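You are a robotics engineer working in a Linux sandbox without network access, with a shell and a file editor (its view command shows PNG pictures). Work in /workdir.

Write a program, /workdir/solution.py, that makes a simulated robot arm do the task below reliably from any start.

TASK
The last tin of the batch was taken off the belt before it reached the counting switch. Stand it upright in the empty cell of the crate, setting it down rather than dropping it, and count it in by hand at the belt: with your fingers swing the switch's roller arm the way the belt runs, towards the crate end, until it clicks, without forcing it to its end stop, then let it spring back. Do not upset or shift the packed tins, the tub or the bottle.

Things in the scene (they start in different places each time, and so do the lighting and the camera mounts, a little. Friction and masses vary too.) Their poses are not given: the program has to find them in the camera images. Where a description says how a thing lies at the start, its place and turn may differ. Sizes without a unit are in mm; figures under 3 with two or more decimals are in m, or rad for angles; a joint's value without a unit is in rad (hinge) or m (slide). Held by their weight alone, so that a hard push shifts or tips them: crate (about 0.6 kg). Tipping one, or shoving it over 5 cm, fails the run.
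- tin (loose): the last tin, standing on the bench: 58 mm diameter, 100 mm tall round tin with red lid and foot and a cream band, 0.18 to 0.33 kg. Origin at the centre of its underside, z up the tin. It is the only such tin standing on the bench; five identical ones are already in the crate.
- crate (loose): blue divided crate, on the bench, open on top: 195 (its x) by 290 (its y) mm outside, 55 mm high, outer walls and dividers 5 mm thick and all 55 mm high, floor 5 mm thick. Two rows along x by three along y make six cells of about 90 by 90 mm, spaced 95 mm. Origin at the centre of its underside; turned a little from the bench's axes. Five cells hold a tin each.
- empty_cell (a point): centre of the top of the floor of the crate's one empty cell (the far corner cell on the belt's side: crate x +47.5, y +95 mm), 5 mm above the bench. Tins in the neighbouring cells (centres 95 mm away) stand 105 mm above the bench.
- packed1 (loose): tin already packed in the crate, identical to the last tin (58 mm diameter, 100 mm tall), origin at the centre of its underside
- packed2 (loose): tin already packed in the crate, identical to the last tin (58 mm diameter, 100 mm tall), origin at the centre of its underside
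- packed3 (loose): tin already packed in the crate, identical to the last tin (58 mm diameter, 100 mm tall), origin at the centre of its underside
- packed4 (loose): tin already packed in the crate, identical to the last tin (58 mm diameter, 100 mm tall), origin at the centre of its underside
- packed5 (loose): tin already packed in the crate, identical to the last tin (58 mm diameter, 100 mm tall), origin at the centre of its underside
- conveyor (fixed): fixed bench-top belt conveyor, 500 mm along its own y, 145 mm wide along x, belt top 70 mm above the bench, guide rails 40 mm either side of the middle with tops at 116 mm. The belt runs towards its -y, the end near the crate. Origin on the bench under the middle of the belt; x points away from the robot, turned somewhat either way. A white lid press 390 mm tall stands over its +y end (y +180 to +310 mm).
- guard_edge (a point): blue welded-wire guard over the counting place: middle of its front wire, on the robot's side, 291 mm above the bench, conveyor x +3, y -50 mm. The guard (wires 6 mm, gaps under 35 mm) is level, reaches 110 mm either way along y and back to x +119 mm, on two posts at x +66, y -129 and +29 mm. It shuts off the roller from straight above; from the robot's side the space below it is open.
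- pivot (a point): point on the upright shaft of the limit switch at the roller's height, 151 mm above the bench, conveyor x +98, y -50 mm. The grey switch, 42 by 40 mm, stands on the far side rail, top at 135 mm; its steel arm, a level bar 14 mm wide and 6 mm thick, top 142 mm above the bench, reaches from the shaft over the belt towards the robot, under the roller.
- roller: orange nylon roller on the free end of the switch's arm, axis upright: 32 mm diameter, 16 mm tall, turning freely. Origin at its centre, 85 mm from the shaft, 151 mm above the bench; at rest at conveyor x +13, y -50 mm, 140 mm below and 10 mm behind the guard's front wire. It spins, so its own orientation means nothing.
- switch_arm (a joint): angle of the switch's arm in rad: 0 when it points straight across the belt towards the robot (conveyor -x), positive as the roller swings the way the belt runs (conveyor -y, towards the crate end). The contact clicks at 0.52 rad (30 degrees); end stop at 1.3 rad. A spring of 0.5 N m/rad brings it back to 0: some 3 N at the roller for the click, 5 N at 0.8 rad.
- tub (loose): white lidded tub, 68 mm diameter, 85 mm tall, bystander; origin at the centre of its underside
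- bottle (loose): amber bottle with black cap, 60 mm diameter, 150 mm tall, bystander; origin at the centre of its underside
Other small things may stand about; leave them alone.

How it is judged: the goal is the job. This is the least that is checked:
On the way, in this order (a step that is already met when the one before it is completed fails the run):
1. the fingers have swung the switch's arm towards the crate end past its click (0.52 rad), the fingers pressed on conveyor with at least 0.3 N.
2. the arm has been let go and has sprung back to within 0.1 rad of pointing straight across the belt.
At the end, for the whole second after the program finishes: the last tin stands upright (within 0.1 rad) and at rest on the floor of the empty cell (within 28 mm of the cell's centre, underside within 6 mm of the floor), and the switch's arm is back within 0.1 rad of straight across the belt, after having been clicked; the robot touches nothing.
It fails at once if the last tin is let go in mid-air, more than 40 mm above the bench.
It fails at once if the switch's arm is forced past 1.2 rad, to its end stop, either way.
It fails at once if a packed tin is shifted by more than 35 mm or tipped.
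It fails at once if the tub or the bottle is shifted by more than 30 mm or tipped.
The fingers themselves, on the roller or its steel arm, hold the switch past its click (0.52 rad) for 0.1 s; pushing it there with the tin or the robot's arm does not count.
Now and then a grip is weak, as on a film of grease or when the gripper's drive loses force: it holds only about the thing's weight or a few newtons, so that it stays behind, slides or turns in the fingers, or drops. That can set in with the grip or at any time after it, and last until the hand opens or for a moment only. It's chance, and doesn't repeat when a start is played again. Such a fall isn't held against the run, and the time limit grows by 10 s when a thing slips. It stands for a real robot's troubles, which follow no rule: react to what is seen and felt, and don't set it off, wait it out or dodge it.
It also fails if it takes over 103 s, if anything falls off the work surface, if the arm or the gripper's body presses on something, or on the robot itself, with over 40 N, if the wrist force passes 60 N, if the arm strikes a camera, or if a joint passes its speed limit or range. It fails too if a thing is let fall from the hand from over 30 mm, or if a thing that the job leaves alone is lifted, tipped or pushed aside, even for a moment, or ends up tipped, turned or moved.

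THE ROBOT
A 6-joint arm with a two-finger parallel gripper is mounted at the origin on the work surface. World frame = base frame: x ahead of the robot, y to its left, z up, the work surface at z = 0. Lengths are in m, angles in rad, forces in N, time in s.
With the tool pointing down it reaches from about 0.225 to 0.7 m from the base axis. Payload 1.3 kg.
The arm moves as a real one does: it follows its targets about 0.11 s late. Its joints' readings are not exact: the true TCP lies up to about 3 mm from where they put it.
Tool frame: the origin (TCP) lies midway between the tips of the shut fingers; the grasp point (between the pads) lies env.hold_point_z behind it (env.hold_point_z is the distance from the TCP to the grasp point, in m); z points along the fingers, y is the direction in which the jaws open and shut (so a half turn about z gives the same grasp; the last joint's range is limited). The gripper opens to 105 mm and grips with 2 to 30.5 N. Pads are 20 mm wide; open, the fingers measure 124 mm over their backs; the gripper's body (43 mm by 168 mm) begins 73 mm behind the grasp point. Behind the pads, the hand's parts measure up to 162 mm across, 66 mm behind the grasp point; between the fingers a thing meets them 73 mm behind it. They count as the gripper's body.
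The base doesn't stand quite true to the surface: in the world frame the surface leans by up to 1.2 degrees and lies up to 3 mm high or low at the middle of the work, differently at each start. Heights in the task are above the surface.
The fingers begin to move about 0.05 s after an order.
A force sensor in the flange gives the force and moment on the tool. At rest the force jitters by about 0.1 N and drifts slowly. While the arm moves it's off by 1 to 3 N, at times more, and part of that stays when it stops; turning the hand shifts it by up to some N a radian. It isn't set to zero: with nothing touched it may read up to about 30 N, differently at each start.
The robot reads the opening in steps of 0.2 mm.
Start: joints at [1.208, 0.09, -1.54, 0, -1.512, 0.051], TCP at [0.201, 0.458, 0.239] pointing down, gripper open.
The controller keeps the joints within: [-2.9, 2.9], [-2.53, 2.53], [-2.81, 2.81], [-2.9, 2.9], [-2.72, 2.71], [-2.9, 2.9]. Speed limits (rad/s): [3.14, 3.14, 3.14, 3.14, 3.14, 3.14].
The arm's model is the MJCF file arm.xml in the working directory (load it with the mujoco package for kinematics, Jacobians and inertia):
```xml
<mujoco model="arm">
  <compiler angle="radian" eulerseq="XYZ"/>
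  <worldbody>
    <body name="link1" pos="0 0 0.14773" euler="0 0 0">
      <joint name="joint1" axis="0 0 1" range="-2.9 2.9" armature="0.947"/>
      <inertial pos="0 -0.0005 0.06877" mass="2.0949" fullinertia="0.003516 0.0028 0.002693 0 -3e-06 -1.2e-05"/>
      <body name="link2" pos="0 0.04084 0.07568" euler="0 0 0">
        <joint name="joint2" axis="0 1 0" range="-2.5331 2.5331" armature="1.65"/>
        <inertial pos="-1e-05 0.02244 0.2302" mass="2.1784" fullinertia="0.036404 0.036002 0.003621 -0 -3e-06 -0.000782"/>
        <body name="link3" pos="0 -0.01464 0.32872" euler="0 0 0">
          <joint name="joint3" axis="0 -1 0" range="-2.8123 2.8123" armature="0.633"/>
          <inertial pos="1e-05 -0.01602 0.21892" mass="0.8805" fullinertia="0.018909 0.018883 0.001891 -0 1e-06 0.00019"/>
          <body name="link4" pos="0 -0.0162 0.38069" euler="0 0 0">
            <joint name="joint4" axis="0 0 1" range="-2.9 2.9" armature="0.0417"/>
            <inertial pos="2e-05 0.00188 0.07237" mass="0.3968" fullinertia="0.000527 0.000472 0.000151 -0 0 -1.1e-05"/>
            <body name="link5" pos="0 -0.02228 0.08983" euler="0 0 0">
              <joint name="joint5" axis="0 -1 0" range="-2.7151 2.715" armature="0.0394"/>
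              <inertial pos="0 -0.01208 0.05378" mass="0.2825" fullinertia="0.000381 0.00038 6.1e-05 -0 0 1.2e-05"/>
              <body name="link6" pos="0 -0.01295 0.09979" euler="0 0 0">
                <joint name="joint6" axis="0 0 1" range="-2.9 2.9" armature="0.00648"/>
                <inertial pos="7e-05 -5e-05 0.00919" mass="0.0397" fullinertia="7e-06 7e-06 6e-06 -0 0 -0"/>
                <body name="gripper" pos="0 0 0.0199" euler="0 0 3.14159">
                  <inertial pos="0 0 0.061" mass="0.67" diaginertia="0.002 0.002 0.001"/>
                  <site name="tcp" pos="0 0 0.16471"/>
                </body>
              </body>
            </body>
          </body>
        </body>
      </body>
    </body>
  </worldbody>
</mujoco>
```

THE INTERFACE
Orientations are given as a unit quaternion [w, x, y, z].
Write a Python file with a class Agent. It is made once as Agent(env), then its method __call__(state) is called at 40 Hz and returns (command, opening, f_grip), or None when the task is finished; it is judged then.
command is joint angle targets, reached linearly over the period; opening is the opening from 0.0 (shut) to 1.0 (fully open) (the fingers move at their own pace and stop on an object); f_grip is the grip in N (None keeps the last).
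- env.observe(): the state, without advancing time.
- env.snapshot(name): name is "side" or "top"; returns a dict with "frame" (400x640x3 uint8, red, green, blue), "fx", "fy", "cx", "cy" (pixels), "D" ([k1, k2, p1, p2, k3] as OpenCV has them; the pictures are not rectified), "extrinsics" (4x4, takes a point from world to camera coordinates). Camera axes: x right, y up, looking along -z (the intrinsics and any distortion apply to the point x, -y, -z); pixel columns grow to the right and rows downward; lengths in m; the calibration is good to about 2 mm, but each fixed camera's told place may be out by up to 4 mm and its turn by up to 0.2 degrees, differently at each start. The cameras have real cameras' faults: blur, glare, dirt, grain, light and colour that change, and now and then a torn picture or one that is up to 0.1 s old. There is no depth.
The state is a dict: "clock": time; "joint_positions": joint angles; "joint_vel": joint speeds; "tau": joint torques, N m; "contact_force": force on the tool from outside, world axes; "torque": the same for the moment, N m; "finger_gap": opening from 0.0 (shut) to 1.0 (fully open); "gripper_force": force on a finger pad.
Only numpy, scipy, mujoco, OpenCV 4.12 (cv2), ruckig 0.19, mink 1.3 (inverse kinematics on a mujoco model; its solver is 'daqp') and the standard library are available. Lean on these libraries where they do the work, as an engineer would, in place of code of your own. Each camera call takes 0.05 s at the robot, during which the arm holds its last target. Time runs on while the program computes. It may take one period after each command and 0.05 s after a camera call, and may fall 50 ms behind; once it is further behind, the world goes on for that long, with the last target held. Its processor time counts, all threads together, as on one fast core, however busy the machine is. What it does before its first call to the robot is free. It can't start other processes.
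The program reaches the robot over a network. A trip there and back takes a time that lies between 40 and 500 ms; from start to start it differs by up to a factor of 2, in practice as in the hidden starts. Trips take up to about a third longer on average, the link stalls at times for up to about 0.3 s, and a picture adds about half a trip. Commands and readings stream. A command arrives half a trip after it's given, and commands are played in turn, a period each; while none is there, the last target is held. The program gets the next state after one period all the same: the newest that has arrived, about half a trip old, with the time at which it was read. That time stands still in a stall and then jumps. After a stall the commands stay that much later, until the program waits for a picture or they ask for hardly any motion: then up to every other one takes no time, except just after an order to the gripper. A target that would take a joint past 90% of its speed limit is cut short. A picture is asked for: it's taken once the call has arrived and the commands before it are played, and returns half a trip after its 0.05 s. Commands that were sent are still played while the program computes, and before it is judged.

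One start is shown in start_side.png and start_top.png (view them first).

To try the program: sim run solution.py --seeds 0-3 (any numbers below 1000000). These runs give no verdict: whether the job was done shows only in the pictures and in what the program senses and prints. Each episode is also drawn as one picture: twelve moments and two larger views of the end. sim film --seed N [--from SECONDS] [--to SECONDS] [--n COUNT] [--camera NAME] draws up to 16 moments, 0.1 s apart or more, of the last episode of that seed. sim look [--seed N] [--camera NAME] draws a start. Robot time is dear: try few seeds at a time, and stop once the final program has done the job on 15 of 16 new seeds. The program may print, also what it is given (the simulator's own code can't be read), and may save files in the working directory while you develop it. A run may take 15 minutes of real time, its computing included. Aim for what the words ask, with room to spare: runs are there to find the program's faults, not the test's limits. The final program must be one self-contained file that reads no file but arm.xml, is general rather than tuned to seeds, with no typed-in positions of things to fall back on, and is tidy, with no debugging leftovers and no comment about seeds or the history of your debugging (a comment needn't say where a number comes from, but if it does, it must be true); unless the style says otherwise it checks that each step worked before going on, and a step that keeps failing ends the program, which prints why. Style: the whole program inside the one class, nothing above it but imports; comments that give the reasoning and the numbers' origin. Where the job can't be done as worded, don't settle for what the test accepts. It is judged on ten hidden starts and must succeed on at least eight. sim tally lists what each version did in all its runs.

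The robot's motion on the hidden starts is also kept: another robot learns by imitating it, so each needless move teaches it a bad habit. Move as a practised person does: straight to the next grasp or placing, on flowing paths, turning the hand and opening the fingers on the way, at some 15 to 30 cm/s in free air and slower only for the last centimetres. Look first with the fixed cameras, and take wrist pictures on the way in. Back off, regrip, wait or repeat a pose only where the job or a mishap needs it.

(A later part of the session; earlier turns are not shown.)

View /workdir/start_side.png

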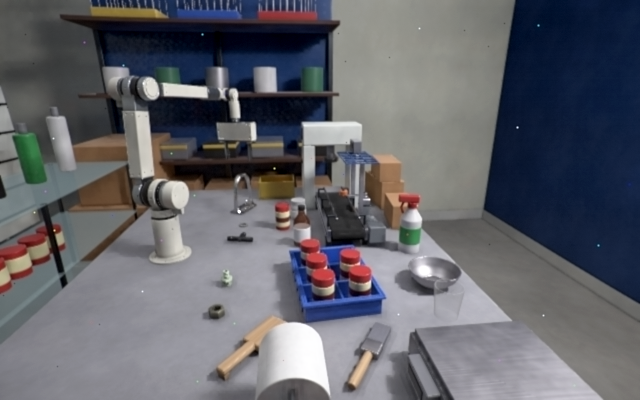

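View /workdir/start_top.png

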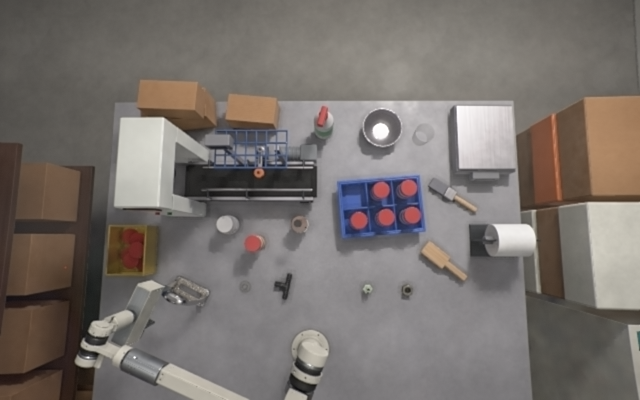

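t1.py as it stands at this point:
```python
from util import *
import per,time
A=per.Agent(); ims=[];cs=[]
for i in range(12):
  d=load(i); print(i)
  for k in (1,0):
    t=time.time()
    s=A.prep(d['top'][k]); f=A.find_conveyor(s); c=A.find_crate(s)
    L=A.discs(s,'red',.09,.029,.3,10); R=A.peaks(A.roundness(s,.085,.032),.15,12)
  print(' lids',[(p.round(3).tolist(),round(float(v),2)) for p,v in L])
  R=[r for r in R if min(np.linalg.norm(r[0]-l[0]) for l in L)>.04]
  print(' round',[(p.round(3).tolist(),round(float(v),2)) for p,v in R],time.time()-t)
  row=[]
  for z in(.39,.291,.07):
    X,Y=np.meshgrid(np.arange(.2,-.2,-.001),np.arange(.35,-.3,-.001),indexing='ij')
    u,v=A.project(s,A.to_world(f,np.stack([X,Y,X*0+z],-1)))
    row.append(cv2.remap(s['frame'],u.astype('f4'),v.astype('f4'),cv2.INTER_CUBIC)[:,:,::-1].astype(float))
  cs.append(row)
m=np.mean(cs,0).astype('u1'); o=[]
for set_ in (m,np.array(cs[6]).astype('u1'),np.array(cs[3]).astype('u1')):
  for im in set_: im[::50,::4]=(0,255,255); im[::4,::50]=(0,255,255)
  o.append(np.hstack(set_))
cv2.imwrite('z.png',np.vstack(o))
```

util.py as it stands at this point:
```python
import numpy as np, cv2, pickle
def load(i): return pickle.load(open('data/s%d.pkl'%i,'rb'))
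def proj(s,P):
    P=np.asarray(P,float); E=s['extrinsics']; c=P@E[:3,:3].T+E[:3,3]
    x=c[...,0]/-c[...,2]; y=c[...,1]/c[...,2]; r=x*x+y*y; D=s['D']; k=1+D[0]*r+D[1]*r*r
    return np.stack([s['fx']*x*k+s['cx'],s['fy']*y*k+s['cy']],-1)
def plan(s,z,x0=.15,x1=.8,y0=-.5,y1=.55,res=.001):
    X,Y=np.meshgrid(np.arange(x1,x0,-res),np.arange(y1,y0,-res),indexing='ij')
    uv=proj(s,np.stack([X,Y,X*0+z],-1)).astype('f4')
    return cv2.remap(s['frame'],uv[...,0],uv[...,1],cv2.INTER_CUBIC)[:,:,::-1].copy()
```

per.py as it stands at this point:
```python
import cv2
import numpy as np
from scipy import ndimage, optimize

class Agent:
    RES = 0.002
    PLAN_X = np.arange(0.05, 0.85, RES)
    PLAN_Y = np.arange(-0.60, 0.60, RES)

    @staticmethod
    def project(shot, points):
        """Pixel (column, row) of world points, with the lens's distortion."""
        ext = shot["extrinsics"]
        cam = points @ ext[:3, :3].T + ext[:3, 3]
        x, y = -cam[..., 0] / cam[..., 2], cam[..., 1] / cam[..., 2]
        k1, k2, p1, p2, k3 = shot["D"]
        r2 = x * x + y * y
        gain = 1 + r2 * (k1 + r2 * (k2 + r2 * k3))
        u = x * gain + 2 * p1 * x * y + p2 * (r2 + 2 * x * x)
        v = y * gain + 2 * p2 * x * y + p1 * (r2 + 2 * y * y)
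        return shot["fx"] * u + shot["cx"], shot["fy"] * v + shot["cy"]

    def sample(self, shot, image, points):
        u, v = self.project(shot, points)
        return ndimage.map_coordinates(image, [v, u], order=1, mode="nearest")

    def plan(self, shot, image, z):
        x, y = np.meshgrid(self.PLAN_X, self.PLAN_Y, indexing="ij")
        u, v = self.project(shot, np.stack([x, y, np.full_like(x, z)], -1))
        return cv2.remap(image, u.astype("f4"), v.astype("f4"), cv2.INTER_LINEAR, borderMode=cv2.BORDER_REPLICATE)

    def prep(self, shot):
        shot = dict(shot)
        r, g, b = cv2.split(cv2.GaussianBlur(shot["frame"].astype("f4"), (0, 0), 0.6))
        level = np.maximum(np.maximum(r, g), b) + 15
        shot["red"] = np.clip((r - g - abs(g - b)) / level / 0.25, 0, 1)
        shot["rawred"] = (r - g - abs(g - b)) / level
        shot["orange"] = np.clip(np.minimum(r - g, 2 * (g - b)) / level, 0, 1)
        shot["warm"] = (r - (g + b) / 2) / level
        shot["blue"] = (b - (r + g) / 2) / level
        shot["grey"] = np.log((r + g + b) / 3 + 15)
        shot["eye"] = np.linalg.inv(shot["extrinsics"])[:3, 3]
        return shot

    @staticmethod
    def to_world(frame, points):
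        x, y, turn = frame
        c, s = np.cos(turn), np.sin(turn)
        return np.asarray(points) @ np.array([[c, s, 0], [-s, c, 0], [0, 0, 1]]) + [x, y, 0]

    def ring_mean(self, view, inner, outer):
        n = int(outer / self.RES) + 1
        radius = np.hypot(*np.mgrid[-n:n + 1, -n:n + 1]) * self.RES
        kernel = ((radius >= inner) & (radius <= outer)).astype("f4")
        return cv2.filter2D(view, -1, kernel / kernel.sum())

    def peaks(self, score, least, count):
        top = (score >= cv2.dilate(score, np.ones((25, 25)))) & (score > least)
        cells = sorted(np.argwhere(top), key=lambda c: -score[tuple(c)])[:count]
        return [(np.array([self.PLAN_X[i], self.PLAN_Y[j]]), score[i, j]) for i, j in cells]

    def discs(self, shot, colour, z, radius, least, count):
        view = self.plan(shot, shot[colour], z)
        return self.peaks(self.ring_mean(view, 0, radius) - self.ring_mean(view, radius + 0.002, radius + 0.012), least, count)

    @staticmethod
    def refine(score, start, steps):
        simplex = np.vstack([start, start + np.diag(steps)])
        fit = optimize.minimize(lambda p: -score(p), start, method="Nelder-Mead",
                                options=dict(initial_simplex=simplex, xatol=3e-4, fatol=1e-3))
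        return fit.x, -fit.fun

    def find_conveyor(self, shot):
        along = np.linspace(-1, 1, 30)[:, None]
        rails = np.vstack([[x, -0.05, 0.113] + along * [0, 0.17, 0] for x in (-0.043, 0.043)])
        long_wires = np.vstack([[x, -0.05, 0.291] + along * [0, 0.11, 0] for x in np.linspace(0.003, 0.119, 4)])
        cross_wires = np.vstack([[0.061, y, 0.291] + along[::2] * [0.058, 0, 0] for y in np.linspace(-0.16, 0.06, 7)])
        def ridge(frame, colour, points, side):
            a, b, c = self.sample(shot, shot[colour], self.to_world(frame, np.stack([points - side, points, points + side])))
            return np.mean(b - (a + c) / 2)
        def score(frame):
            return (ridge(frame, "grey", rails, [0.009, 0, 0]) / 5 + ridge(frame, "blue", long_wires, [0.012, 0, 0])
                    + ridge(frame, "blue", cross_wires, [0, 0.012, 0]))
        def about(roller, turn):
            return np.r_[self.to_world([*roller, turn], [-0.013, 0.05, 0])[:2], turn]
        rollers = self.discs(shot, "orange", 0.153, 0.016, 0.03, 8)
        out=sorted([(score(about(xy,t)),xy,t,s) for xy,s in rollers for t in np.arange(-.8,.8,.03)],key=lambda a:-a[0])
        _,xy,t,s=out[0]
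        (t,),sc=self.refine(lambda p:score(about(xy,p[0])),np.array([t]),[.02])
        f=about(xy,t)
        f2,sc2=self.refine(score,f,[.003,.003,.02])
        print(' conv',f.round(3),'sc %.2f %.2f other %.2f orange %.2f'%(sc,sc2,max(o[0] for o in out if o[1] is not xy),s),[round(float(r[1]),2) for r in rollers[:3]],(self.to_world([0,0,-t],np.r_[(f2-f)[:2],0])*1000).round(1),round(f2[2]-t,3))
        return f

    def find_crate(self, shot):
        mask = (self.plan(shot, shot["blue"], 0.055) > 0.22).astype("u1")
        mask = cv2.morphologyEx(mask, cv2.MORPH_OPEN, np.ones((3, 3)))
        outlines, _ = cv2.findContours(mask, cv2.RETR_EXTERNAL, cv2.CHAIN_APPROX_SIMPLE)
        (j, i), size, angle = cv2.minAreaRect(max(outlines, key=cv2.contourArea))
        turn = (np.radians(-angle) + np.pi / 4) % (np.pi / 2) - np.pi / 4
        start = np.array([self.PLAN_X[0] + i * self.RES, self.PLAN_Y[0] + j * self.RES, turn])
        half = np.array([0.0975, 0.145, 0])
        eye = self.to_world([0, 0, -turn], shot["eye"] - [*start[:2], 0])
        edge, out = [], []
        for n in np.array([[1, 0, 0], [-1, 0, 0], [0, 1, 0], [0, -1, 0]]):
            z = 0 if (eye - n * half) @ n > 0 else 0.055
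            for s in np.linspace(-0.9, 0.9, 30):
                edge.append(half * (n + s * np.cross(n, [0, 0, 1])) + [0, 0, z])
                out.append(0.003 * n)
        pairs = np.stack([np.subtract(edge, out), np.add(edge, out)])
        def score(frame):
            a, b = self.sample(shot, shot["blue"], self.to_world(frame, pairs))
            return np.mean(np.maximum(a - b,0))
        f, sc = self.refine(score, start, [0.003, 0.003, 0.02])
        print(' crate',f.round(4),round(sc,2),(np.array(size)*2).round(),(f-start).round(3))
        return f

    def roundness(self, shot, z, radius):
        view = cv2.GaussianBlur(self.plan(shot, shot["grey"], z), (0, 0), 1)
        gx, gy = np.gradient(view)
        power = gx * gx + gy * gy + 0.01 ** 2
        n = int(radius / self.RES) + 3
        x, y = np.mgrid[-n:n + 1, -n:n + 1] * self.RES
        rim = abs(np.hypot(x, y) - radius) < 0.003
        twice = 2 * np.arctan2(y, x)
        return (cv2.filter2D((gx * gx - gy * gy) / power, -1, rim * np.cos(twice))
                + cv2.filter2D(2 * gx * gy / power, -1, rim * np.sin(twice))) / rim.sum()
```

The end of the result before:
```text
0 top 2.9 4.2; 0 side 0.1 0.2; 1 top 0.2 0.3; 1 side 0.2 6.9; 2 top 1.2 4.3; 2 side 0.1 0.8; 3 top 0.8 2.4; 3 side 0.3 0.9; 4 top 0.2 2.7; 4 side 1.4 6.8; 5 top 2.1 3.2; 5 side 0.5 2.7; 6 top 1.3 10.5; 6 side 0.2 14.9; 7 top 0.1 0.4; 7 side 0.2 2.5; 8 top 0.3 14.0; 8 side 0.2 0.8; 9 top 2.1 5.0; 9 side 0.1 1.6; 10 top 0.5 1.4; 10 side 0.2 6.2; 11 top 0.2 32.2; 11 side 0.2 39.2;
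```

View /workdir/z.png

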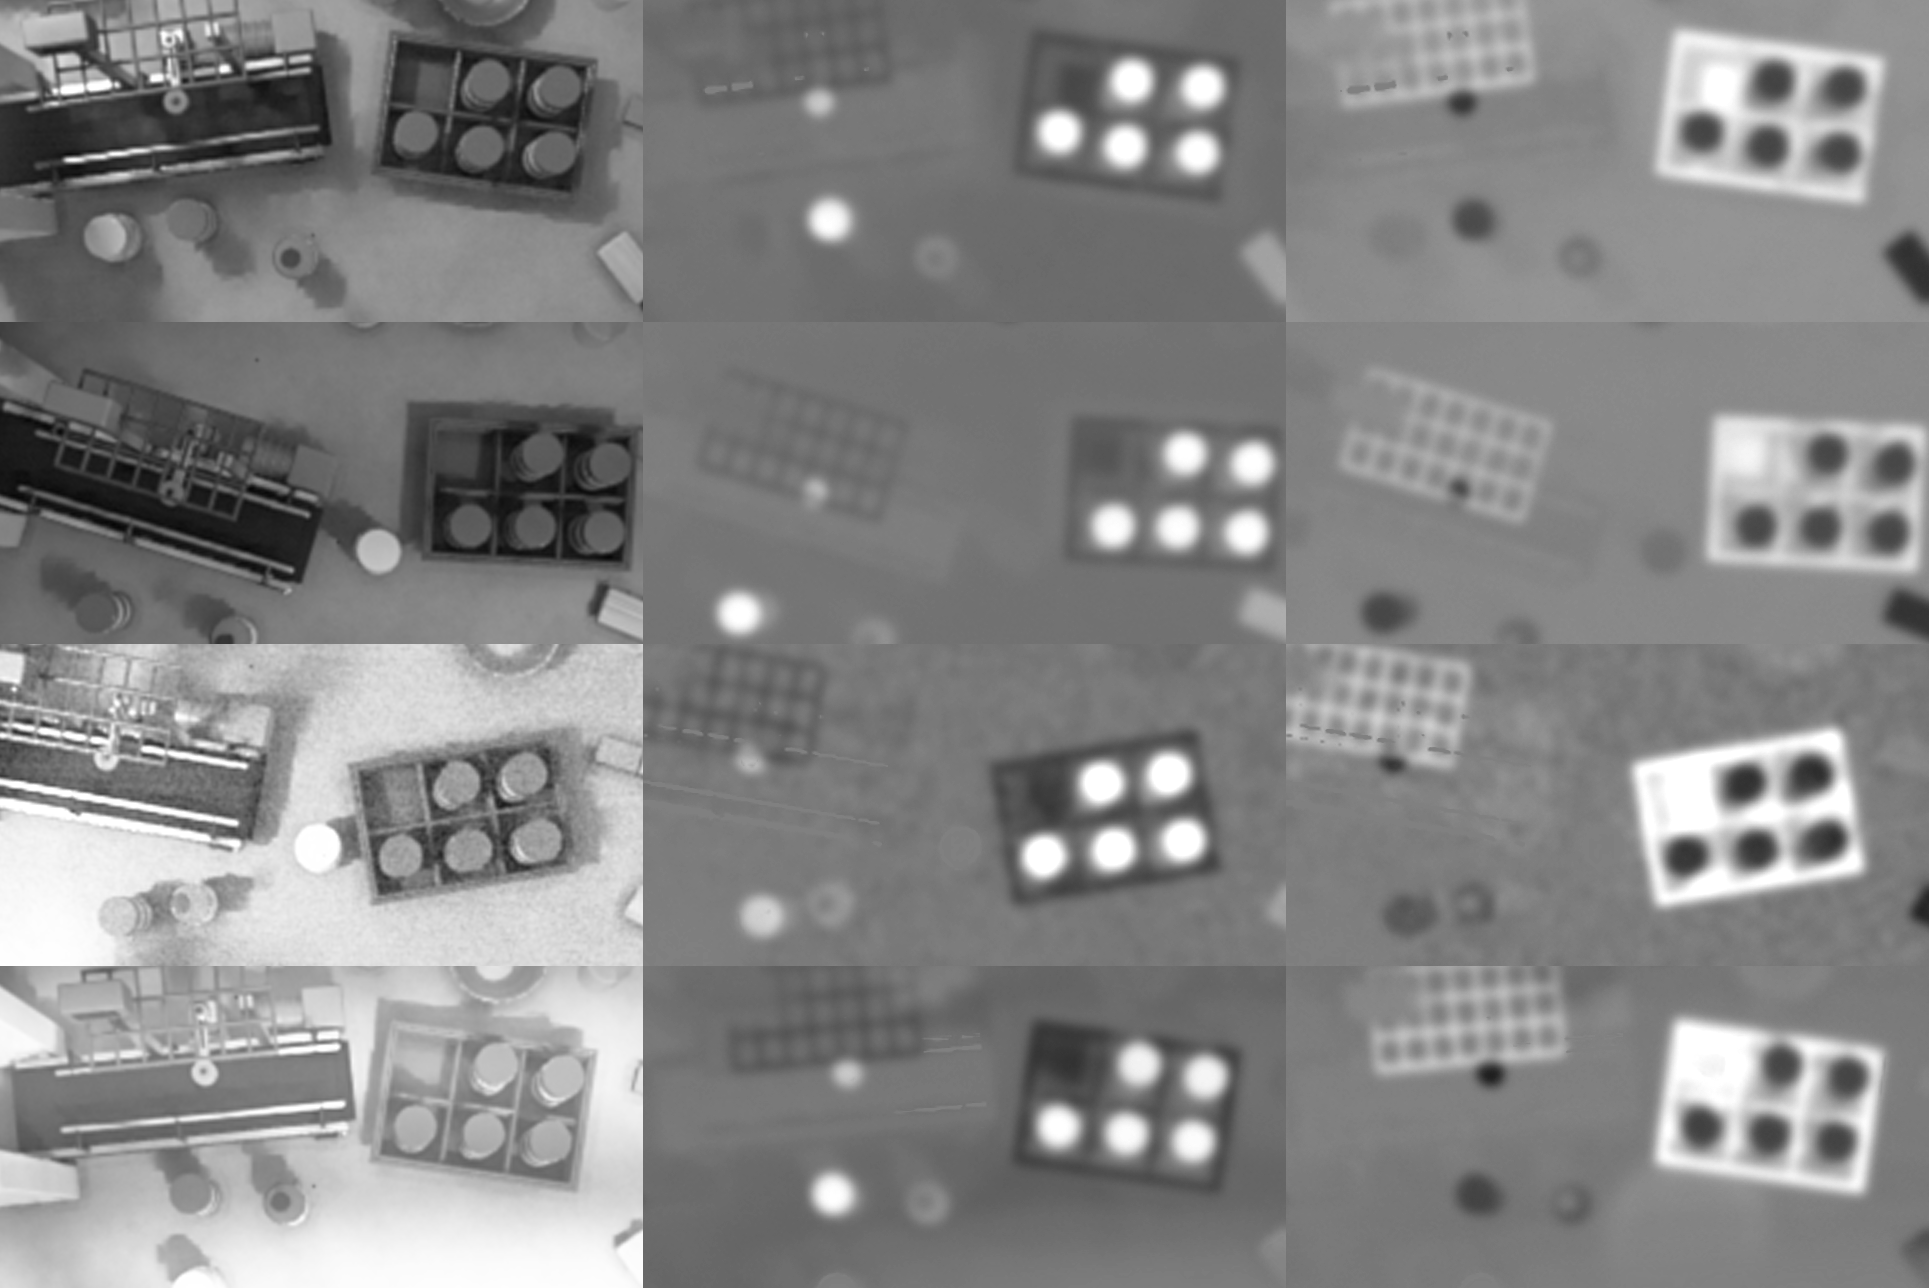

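```bash
cd /workdir; python - <<'E'
s=open('per.py').read()
a=s.index('        r, g, b = cv2.split'); b=s.index('        shot["eye"]')
s=s[:a]+'''        r, g, b = cv2.split(shot["frame"].astype("f4"))
        luma = 0.299 * r + 0.587 * g + 0.114 * b
        shot["grey"] = np.log(cv2.GaussianBlur(luma, (0, 0), 0.6) + 15)
        for name, colour in (("red", r - luma), ("blue", b - luma)):
            colour = cv2.medianBlur(colour, 3)
            bench, full = np.percentile(self.plan(shot, colour, 0.1)[::3, ::3], [50, 99.3])
            shot[name] = (colour - float(bench)) / float(full - bench)
'''+s[b:]
s=s.replace('np.linspace(-0.16, 0.06, 7)','np.linspace(-0.157, 0.057, 8)').replace('[0.012, 0, 0]','[0.018, 0, 0]').replace('[0, 0.012, 0]','[0, 0.015, 0]')
s=s.replace('"orange", 0.153, 0.016, 0.03, 8','"red", 0.157, 0.016, 0.08, 14').replace('0.055) > 0.22','0.055) > 0.4')
s=s.replace("round(f2[2]-t,3))\n        return f","round(f2[2]-t,3))\n        return f2")
s=s.replace('''        print(' crate',f.round(4),round(sc,2),(np.array(size)*2).round(),(f-start).round(3))''','''        along = np.linspace(-1, 1, 40)[:, None]
        pts=np.vstack([[0,0,.055]+along*[0,.135,0]]+[[0,y,.055]+along*[.088,0,0] for y in(-.0475,.0475)])
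        side=np.repeat([[.006,0,0],[0,.006,0],[0,.006,0]],40,0)
        def sc2(frame):
            a,b,c=self.sample(shot,shot['grey'],self.to_world(frame,np.stack([pts-side,pts,pts+side])))
            return np.mean(b-np.maximum(a,c))
        f2,s2=self.refine(sc2,f,[.002,.002,.01])
        print(' crate',f.round(4),round(sc,2),(np.array(size)*2).round(),(f-start).round(3),'div',((f2-f)*1000).round(1),round(s2,2))''')
open('per.py','w').write(s)
E
python t1.py
```

View /workdir/z.png

```text
0
 conv [0.55  0.273 0.321] sc 0.46 0.46 other 0.09 orange 0.39 [0.45, 0.43, 0.41] [0.5 0.5 0. ] -0.001
 crate [ 0.5295 -0.3119  0.0963] 0.17 [219. 314.] [0.009 0.003 0.009] div [57.4  6.6 14. ] -0.01
 conv [0.55  0.273 0.321] sc 0.46 0.46 other 0.09 orange 0.39 [0.45, 0.42, 0.41] [0.6 0.5 0. ] -0.001
 crate [ 0.5298 -0.3119  0.0946] 0.17 [219. 314.] [0.009 0.003 0.007] div [20.6  1.8 34.7] -0.04
 lids [([0.468, -0.23], 0.79), ([0.584, -0.416], 0.76), ([0.566, -0.32], 0.72), ([0.48, -0.322], 0.72), ([0.484, -0.414], 0.7), ([0.848, -0.058], 0.57), ([0.524, -0.034], 0.52)]
 round [([0.39, 0.328], 0.91), ([0.308, 0.566], 0.64), ([0.226, -0.344], 0.62), ([0.81, -0.232], 0.6), ([0.718, 0.102], 0.59), ([0.556, -0.228], 0.57)] 0.31078648567199707
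1
 conv [ 0.586  0.357 -0.095] sc 0.31 0.46 other 0.11 orange 0.37 [0.47, 0.46, 0.43] [5.6 0.5 0. ] -0.011
 crate [ 0.4721 -0.3606 -0.0338] 0.17 [315. 220.] [0.009 0.001 0.002] div [  0.7  -0.8 -10.6] -0.05
 conv [ 0.586  0.357 -0.095] sc 0.31 0.45 other 0.11 orange 0.37 [0.46, 0.46, 0.43] [5.7 0.4 0. ] -0.01
 crate [ 0.4718 -0.3644 -0.0345] 0.17 [315. 220.] [ 0.009 -0.002  0.001] div [ 1.4  3.  -9.6] -0.05
 lids [([0.506, -0.46], 0.77), ([0.414, -0.466], 0.76), ([0.426, -0.266], 0.76), ([0.516, -0.37], 0.71), ([0.412, -0.366], 0.71), ([0.442, 0.212], 0.67)]
 round [([0.42, 0.008], 0.93), ([0.22, -0.336], 0.65), ([0.836, -0.048], 0.62), ([0.514, -0.266], 0.61), ([0.754, -0.208], 0.6), ([0.386, 0.118], 0.58), ([0.228, -0.198], 0.53)] 0.2665994167327881
2
 conv [ 0.591  0.201 -0.112] sc 0.28 0.39 other 0.07 orange 0.37 [0.43, 0.42, 0.42] [ 4.9 -2.5  0. ] -0.004
 crate [ 0.5032 -0.2692 -0.1785] 0.15 [315. 220.] [-0.005  0.007  0.004] div [ 4.7 -3.8 -1.9] 0.11
 conv [ 0.59   0.199 -0.106] sc 0.32 0.40 other 0.08 orange 0.37 [0.43, 0.43, 0.42] [ 4.9 -0.5  0. ] -0.009
 crate [ 0.5041 -0.2693 -0.1833] 0.15 [314. 219.] [-0.004  0.006 -0.001] div [ 3.9 -3.6 -0.3] 0.11
 lids [([0.478, -0.172], 0.79), ([0.468, -0.27], 0.77), ([0.442, -0.362], 0.77), ([0.538, -0.38], 0.74), ([0.554, -0.288], 0.74), ([0.456, 0.134], 0.67)]
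 round [([0.454, 0.284], 0.88), ([0.232, -0.346], 0.56), ([0.382, -0.008], 0.54), ([0.786, -0.28], 0.53), ([0.43, -0.6], 0.52), ([0.396, 0.042], 0.51)] 0.2589600086212158
3
 conv [0.577 0.24  0.132] sc 0.47 0.48 other 0.12 orange 0.36 [0.43, 0.42, 0.42] [2.  0.5 0. ] -0.004
 crate [ 0.5992 -0.2239 -0.132 ] 0.17 [315. 221.] [0.003 0.008 0.004] div [  1.4  36.5 -15.8] 0.03
 conv [0.576 0.24  0.133] sc 0.46 0.48 other 0.12 orange 0.36 [0.43, 0.42, 0.42] [2.  0.6 0. ] -0.005
 crate [ 0.5993 -0.224  -0.1325] 0.17 [315. 221.] [0.003 0.008 0.004] div [  1.2  36.6 -14.5] 0.03
 lids [([0.568, -0.134], 0.76), ([0.64, -0.236], 0.75), ([0.548, -0.226], 0.73), ([0.632, -0.336], 0.72), ([0.538, -0.328], 0.7), ([0.442, 0.192], 0.61), ([0.82, -0.09], 0.38)]
 round [([0.42, 0.308], 0.92), ([0.788, -0.218], 0.68), ([0.224, -0.344], 0.65), ([0.354, -0.004], 0.55), ([0.652, 0.364], 0.54), ([0.372, -0.6], 0.54)] 0.2608668804168701
4
 conv [0.589 0.301 0.074] sc 0.35 0.42 other 0.10 orange 0.36 [0.41, 0.4, 0.4] [4.1 1.3 0. ] -0.005
 crate [ 0.4688 -0.2922  0.1784] 0.15 [220. 315.] [ 0.008  0.006 -0.005] div [ 6.3 -2.4 -7.8] -0.02
 conv [0.589 0.301 0.074] sc 0.35 0.42 other 0.10 orange 0.37 [0.41, 0.4, 0.4] [4.1 1.4 0. ] -0.004
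 crate [ 0.4687 -0.2922  0.1783] 0.15 [220. 315.] [ 0.008  0.006 -0.006] div [  6.3  -2.4 -10.3] -0.02
 lids [([0.432, -0.404], 0.74), ([0.504, -0.29], 0.74), ([0.526, -0.388], 0.73), ([0.412, -0.306], 0.73), ([0.398, -0.22], 0.73), ([0.502, -0.064], 0.69), ([0.848, -0.082], 0.45)]
 round [([0.404, 0.256], 0.86), ([0.368, -0.598], 0.64), ([0.562, -0.054], 0.61), ([0.802, -0.252], 0.6), ([0.798, -0.068], 0.58), ([0.768, 0.226], 0.57), ([0.422, -0.6], 0.54)] 0.246443510055542
5
 conv [0.566 0.265 0.186] sc 0.50 0.52 other 0.08 orange 0.44 [0.45, 0.45, 0.44] [ 1. -2.  0.] 0.006
 crate [ 0.4829 -0.2171 -0.182 ] 0.17 [312. 220.] [ 0.01   0.006 -0.   ] div [ 31.1  31.9 -30. ] -0.01
 conv [0.566 0.265 0.185] sc 0.50 0.52 other 0.09 orange 0.44 [0.45, 0.45, 0.44] [ 1. -2.  0.] 0.006
 crate [ 0.4831 -0.2171 -0.1855] 0.17 [312. 220.] [ 0.01   0.006 -0.004] div [ 26.6  32.8 -28. ] -0.01
 lids [([0.448, -0.12], 0.83), ([0.52, -0.238], 0.8), ([0.426, -0.218], 0.79), ([0.504, -0.324], 0.78), ([0.404, -0.306], 0.76), ([0.388, 0.34], 0.49), ([0.598, 0.232], 0.33)]
 round [([0.426, 0.188], 0.96), ([0.402, 0.272], 0.7), ([0.742, -0.23], 0.59), ([0.53, -0.144], 0.58), ([0.222, -0.342], 0.56), ([0.586, -0.476], 0.55), ([0.44, 0.126], 0.53)] 0.2539989948272705
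6
 conv [0.561 0.243 0.387] sc 0.37 0.38 other 0.11 orange 0.43 [0.47, 0.45, 0.44] [ 1.2 -0.5  0. ] -0.001
 crate [ 0.6466 -0.1907 -0.0697] 0.17 [314. 219.] [-0.     0.009 -0.002] div [ 0.5 33.3  7.8] 0.01
 conv [0.561 0.243 0.385] sc 0.37 0.38 other 0.12 orange 0.42 [0.46, 0.44, 0.43] [ 1.5 -0.7  0. ] 0.002
 crate [ 0.6459 -0.1905 -0.0772] 0.17 [314. 220.] [-0.001  0.009 -0.01 ] div [ 1.6 33.  24.7] 0.0
 lids [([0.612, -0.102], 0.83), ([0.698, -0.208], 0.79), ([0.596, -0.202], 0.78), ([0.598, -0.298], 0.77), ([0.686, -0.294], 0.76), ([0.418, 0.176], 0.65), ([0.6, 0.216], 0.32)]
 round [([0.324, 0.312], 0.82), ([0.436, -0.596], 0.64), ([0.374, -0.596], 0.64), ([0.61, -0.44], 0.63), ([0.452, 0.422], 0.56), ([0.438, 0.044], 0.55)] 0.2665228843688965
7
 conv [ 0.619  0.299 -0.07 ] sc 0.39 0.42 other 0.06 orange 0.32 [0.43, 0.43, 0.42] [ 2.1 -1.   0. ] -0.0
 crate [ 0.542  -0.2154  0.1273] 0.16 [219. 313.] [ 0.007  0.009 -0.002] div [ 6.3 -6.  -5.1] 0.04
 conv [ 0.619  0.299 -0.07 ] sc 0.39 0.42 other 0.07 orange 0.32 [0.43, 0.43, 0.42] [ 2.2 -1.2  0. ] -0.0
 crate [ 0.5422 -0.2153  0.1365] 0.16 [219. 313.] [0.007 0.009 0.009] div [ 29.3  -3.2 -15.9] 0.06
 lids [([0.472, -0.138], 0.8), ([0.582, -0.224], 0.79), ([0.594, -0.316], 0.78), ([0.494, -0.228], 0.77), ([0.506, -0.328], 0.75), ([0.518, -0.006], 0.67), ([0.848, -0.076], 0.4)]
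 round [([0.42, 0.298], 0.97), ([0.756, -0.252], 0.82), ([0.22, -0.344], 0.65), ([0.434, 0.164], 0.63), ([0.354, 0.274], 0.62), ([0.43, -0.596], 0.6)] 0.272672176361084
8
 conv [ 0.514  0.248 -0.297] sc 0.32 0.49 other 0.09 orange 0.28 [0.42, 0.41, 0.4] [-5.1  2.5  0. ] -0.001
 crate [ 0.5227 -0.2962 -0.0487] 0.16 [316. 220.] [0.01  0.005 0.004] div [ 2.5 -4.1  7.6] -0.04
 conv [ 0.514  0.248 -0.295] sc 0.33 0.51 other 0.10 orange 0.27 [0.41, 0.4, 0.4] [-4.9  2.4  0. ] -0.003
 crate [ 0.5229 -0.2968 -0.0537] 0.16 [317. 220.] [0.01  0.005 0.001] div [ 2.  -3.6 13.1] -0.04
 lids [([0.456, -0.398], 0.73), ([0.554, -0.406], 0.71), ([0.568, -0.31], 0.71), ([0.464, -0.21], 0.71), ([0.464, -0.3], 0.7), ([0.342, 0.318], 0.67), ([0.816, -0.068], 0.3)]
 round [([0.43, -0.08], 0.97), ([0.228, -0.338], 0.65), ([0.43, -0.598], 0.6), ([0.304, 0.124], 0.6), ([0.81, -0.216], 0.59), ([0.366, -0.594], 0.56)] 0.2617506980895996
9
 conv [ 0.573  0.337 -0.165] sc 0.29 0.43 other 0.14 orange 0.27 [0.47, 0.45, 0.45] [5.7 1.5 0. ] -0.014
 crate [ 0.5188 -0.1931  0.1716] 0.15 [220. 316.] [0.007 0.009 0.006] div [22.2 -1.2  6.8] 0.04
 conv [ 0.574  0.337 -0.169] sc 0.29 0.41 other 0.08 orange 0.26 [0.46, 0.46, 0.45] [4.9 0.9 0. ] -0.006
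 crate [ 0.5189 -0.1928  0.169 ] 0.15 [219. 316.] [0.007 0.009 0.004] div [ 6.4 -4.3  4.7] 0.02
 lids [([0.454, -0.112], 0.86), ([0.464, -0.21], 0.85), ([0.558, -0.192], 0.84), ([0.57, -0.288], 0.83), ([0.476, -0.308], 0.81), ([0.37, 0.286], 0.36)]
 round [([0.466, 0.008], 0.88), ([0.77, -0.254], 0.59), ([0.638, 0.1], 0.53), ([0.238, -0.344], 0.5), ([0.6, -0.424], 0.49), ([0.386, 0.182], 0.47), ([0.32, 0.56], 0.47)] 0.2547907829284668
10
 conv [ 0.561  0.243 -0.164] sc 0.44 0.48 other 0.11 orange 0.37 [0.47, 0.47, 0.46] [2.6 0.1 0. ] -0.002
 crate [ 0.4307 -0.2057  0.1356] 0.17 [220. 315.] [0.008 0.01  0.004] div [ 3.2 -6.5 -8.8] -0.02
 conv [ 0.561  0.243 -0.163] sc 0.43 0.48 other 0.11 orange 0.38 [0.47, 0.46, 0.46] [2.7 0.2 0. ] -0.002
 crate [ 0.4308 -0.2056  0.1368] 0.16 [220. 315.] [0.008 0.01  0.004] div [ 3.  -6.6 -9.5] -0.02
 lids [([0.364, -0.132], 0.9), ([0.466, -0.208], 0.87), ([0.37, -0.222], 0.84), ([0.484, -0.304], 0.81), ([0.386, -0.314], 0.8), ([0.422, 0.338], 0.6)]
 round [([0.41, 0.194], 0.94), ([0.292, 0.136], 0.79), ([0.226, -0.346], 0.62), ([0.702, 0.244], 0.6), ([0.774, -0.268], 0.6), ([0.46, -0.126], 0.58)] 0.2588670253753662
11
 conv [0.572 0.202 0.102] sc 0.41 0.42 other 0.11 orange 0.45 [0.46, 0.45, 0.45] [2.2 1.7 0. ] -0.008
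 crate [ 0.5573 -0.2228 -0.1435] 0.16 [315. 221.] [-0.003  0.01  -0.002] div [  8.8  39.7 -13.9] 0.01
 conv [0.572 0.202 0.099] sc 0.39 0.41 other 0.11 orange 0.41 [0.46, 0.45, 0.44] [2.  1.8 0. ] -0.007
 crate [ 0.5577 -0.223  -0.1546] 0.15 [314. 222.] [-0.002  0.009 -0.01 ] div [   1.2   39.6 -129.4] -0.01
 lids [([0.528, -0.132], 0.82), ([0.516, -0.228], 0.77), ([0.506, -0.322], 0.76), ([0.598, -0.34], 0.76), ([0.614, -0.246], 0.73), ([0.432, 0.186], 0.72), ([0.848, -0.086], 0.53), ([0.6, 0.166], 0.32)]
 round [([0.812, -0.066], 0.64), ([0.762, -0.244], 0.59), ([0.426, -0.598], 0.57), ([0.29, 0.18], 0.55), ([0.344, 0.206], 0.54), ([0.424, 0.054], 0.53), ([0.368, -0.6], 0.53)] 0.3024137020111084
```

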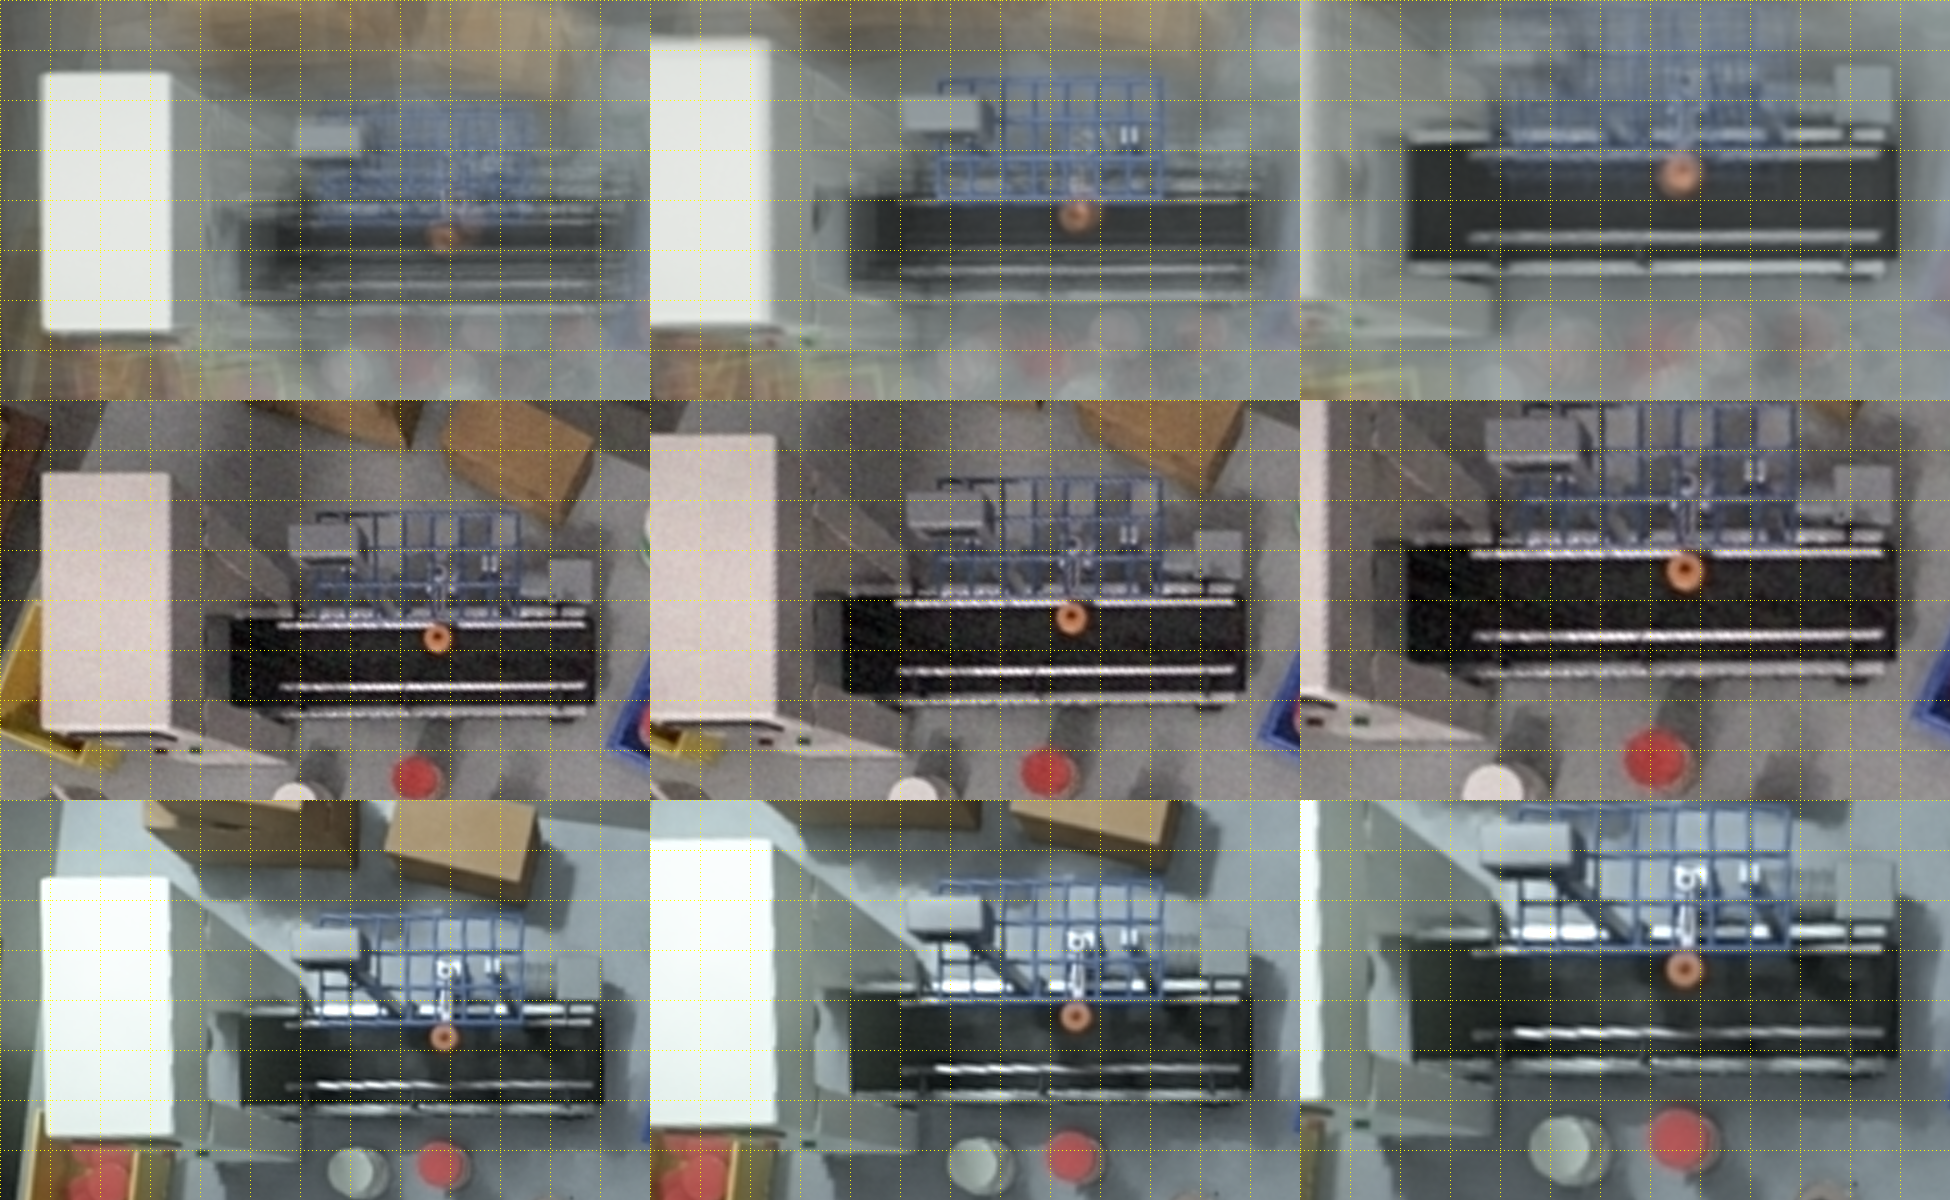

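```bash
cd /workdir; sed -i 's/half = np.array(\[0.0975, 0.145, 0\])/half = np.array([0.1055, 0.153, 0])/; s/z = 0 if (eye - n \* half) @ n > 0 else 0.055/z = 0.055/; s/np.mean(b-np.maximum(a,c))/np.mean(b-(a+c)\/2)/' per.py; cat > t2.py <<'E'
from util import *
import per
A=per.Agent(); cs=[]
for i in range(12):
    s=A.prep(load(i)['top'][0]); f=A.find_crate(s)
    X,Y=np.meshgrid(np.arange(.125,-.125,-.0005)[:500],np.arange(.175,-.175,-.0005)[:700],indexing='ij')
    u,v=A.project(s,A.to_world(f,np.stack([X,Y,X*0+.055],-1)))
    cs.append(cv2.remap(s['frame'],u.astype('f4'),v.astype('f4'),cv2.INTER_CUBIC)[:,:,::-1].copy())
o=[np.mean(cs,0).astype('u1'),cs[1],cs[3],cs[7]]
for im in o:
    for x in(-95,0,95): im[250+2*x,::6]=(0,255,255)
    for y in(-285,-95,95,285): im[::6,350+y]=(0,255,255)
cv2.imwrite('z.png',np.vstack([np.hstack(o[:2]),np.hstack(o[2:])]))
E
python t2.py
```

View /workdir/z.png

```text
 crate [ 0.5211 -0.3156  0.0889] 0.3 [219. 314.] [ 0.    -0.001  0.001] div [-1.5  1.2  1.9] 0.15
 crate [ 0.4623 -0.3627 -0.0404] 0.3 [315. 220.] [-0.    -0.001 -0.005] div [-0.6  1.7 -1.6] 0.15
 crate [ 0.5084 -0.2758 -0.1804] 0.29 [314. 219.] [ 0.    -0.     0.002] div [-0.7  1.4 -1.5] 0.22
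 crate [ 0.5952 -0.2326 -0.1328] 0.31 [315. 221.] [-0.001 -0.001  0.003] div [-0.5  1.2 -7.5] 0.22
 crate [ 0.4604 -0.2988  0.1834] 0.3 [220. 315.] [-0.    -0.001 -0.001] div [-0.6  1.3  0.5] 0.18
 crate [ 0.4725 -0.2238 -0.1858] 0.33 [312. 220.] [-0.    -0.    -0.004] div [-0.9  1.1 -3.3] 0.16
 crate [ 0.6463 -0.1998 -0.0617] 0.3 [314. 220.] [-0.    -0.     0.006] div [-1.   1.1 -4.6] 0.13
 crate [ 0.5352 -0.2245  0.1303] 0.3 [219. 313.] [-0.    -0.001  0.003] div [-0.8  1.3 -4.7] 0.18
 crate [ 0.5128 -0.3019 -0.0562] 0.31 [317. 220.] [-0.    -0.    -0.002] div [-1.4  2.   3.4] 0.21
 crate [ 0.5113 -0.2023  0.166 ] 0.29 [219. 316.] [-0.001 -0.     0.001] div [-0.9  1.7 -0.5] 0.17
 crate [ 0.4228 -0.2159  0.134 ] 0.31 [220. 315.] [-0.    -0.     0.001] div [-0.2  1.4 -3.2] 0.19
 crate [ 0.5604 -0.2328 -0.1432] 0.28 [314. 222.] [ 0.001 -0.001  0.001] div [-1.8  0.6 -7.5] 0.1
```

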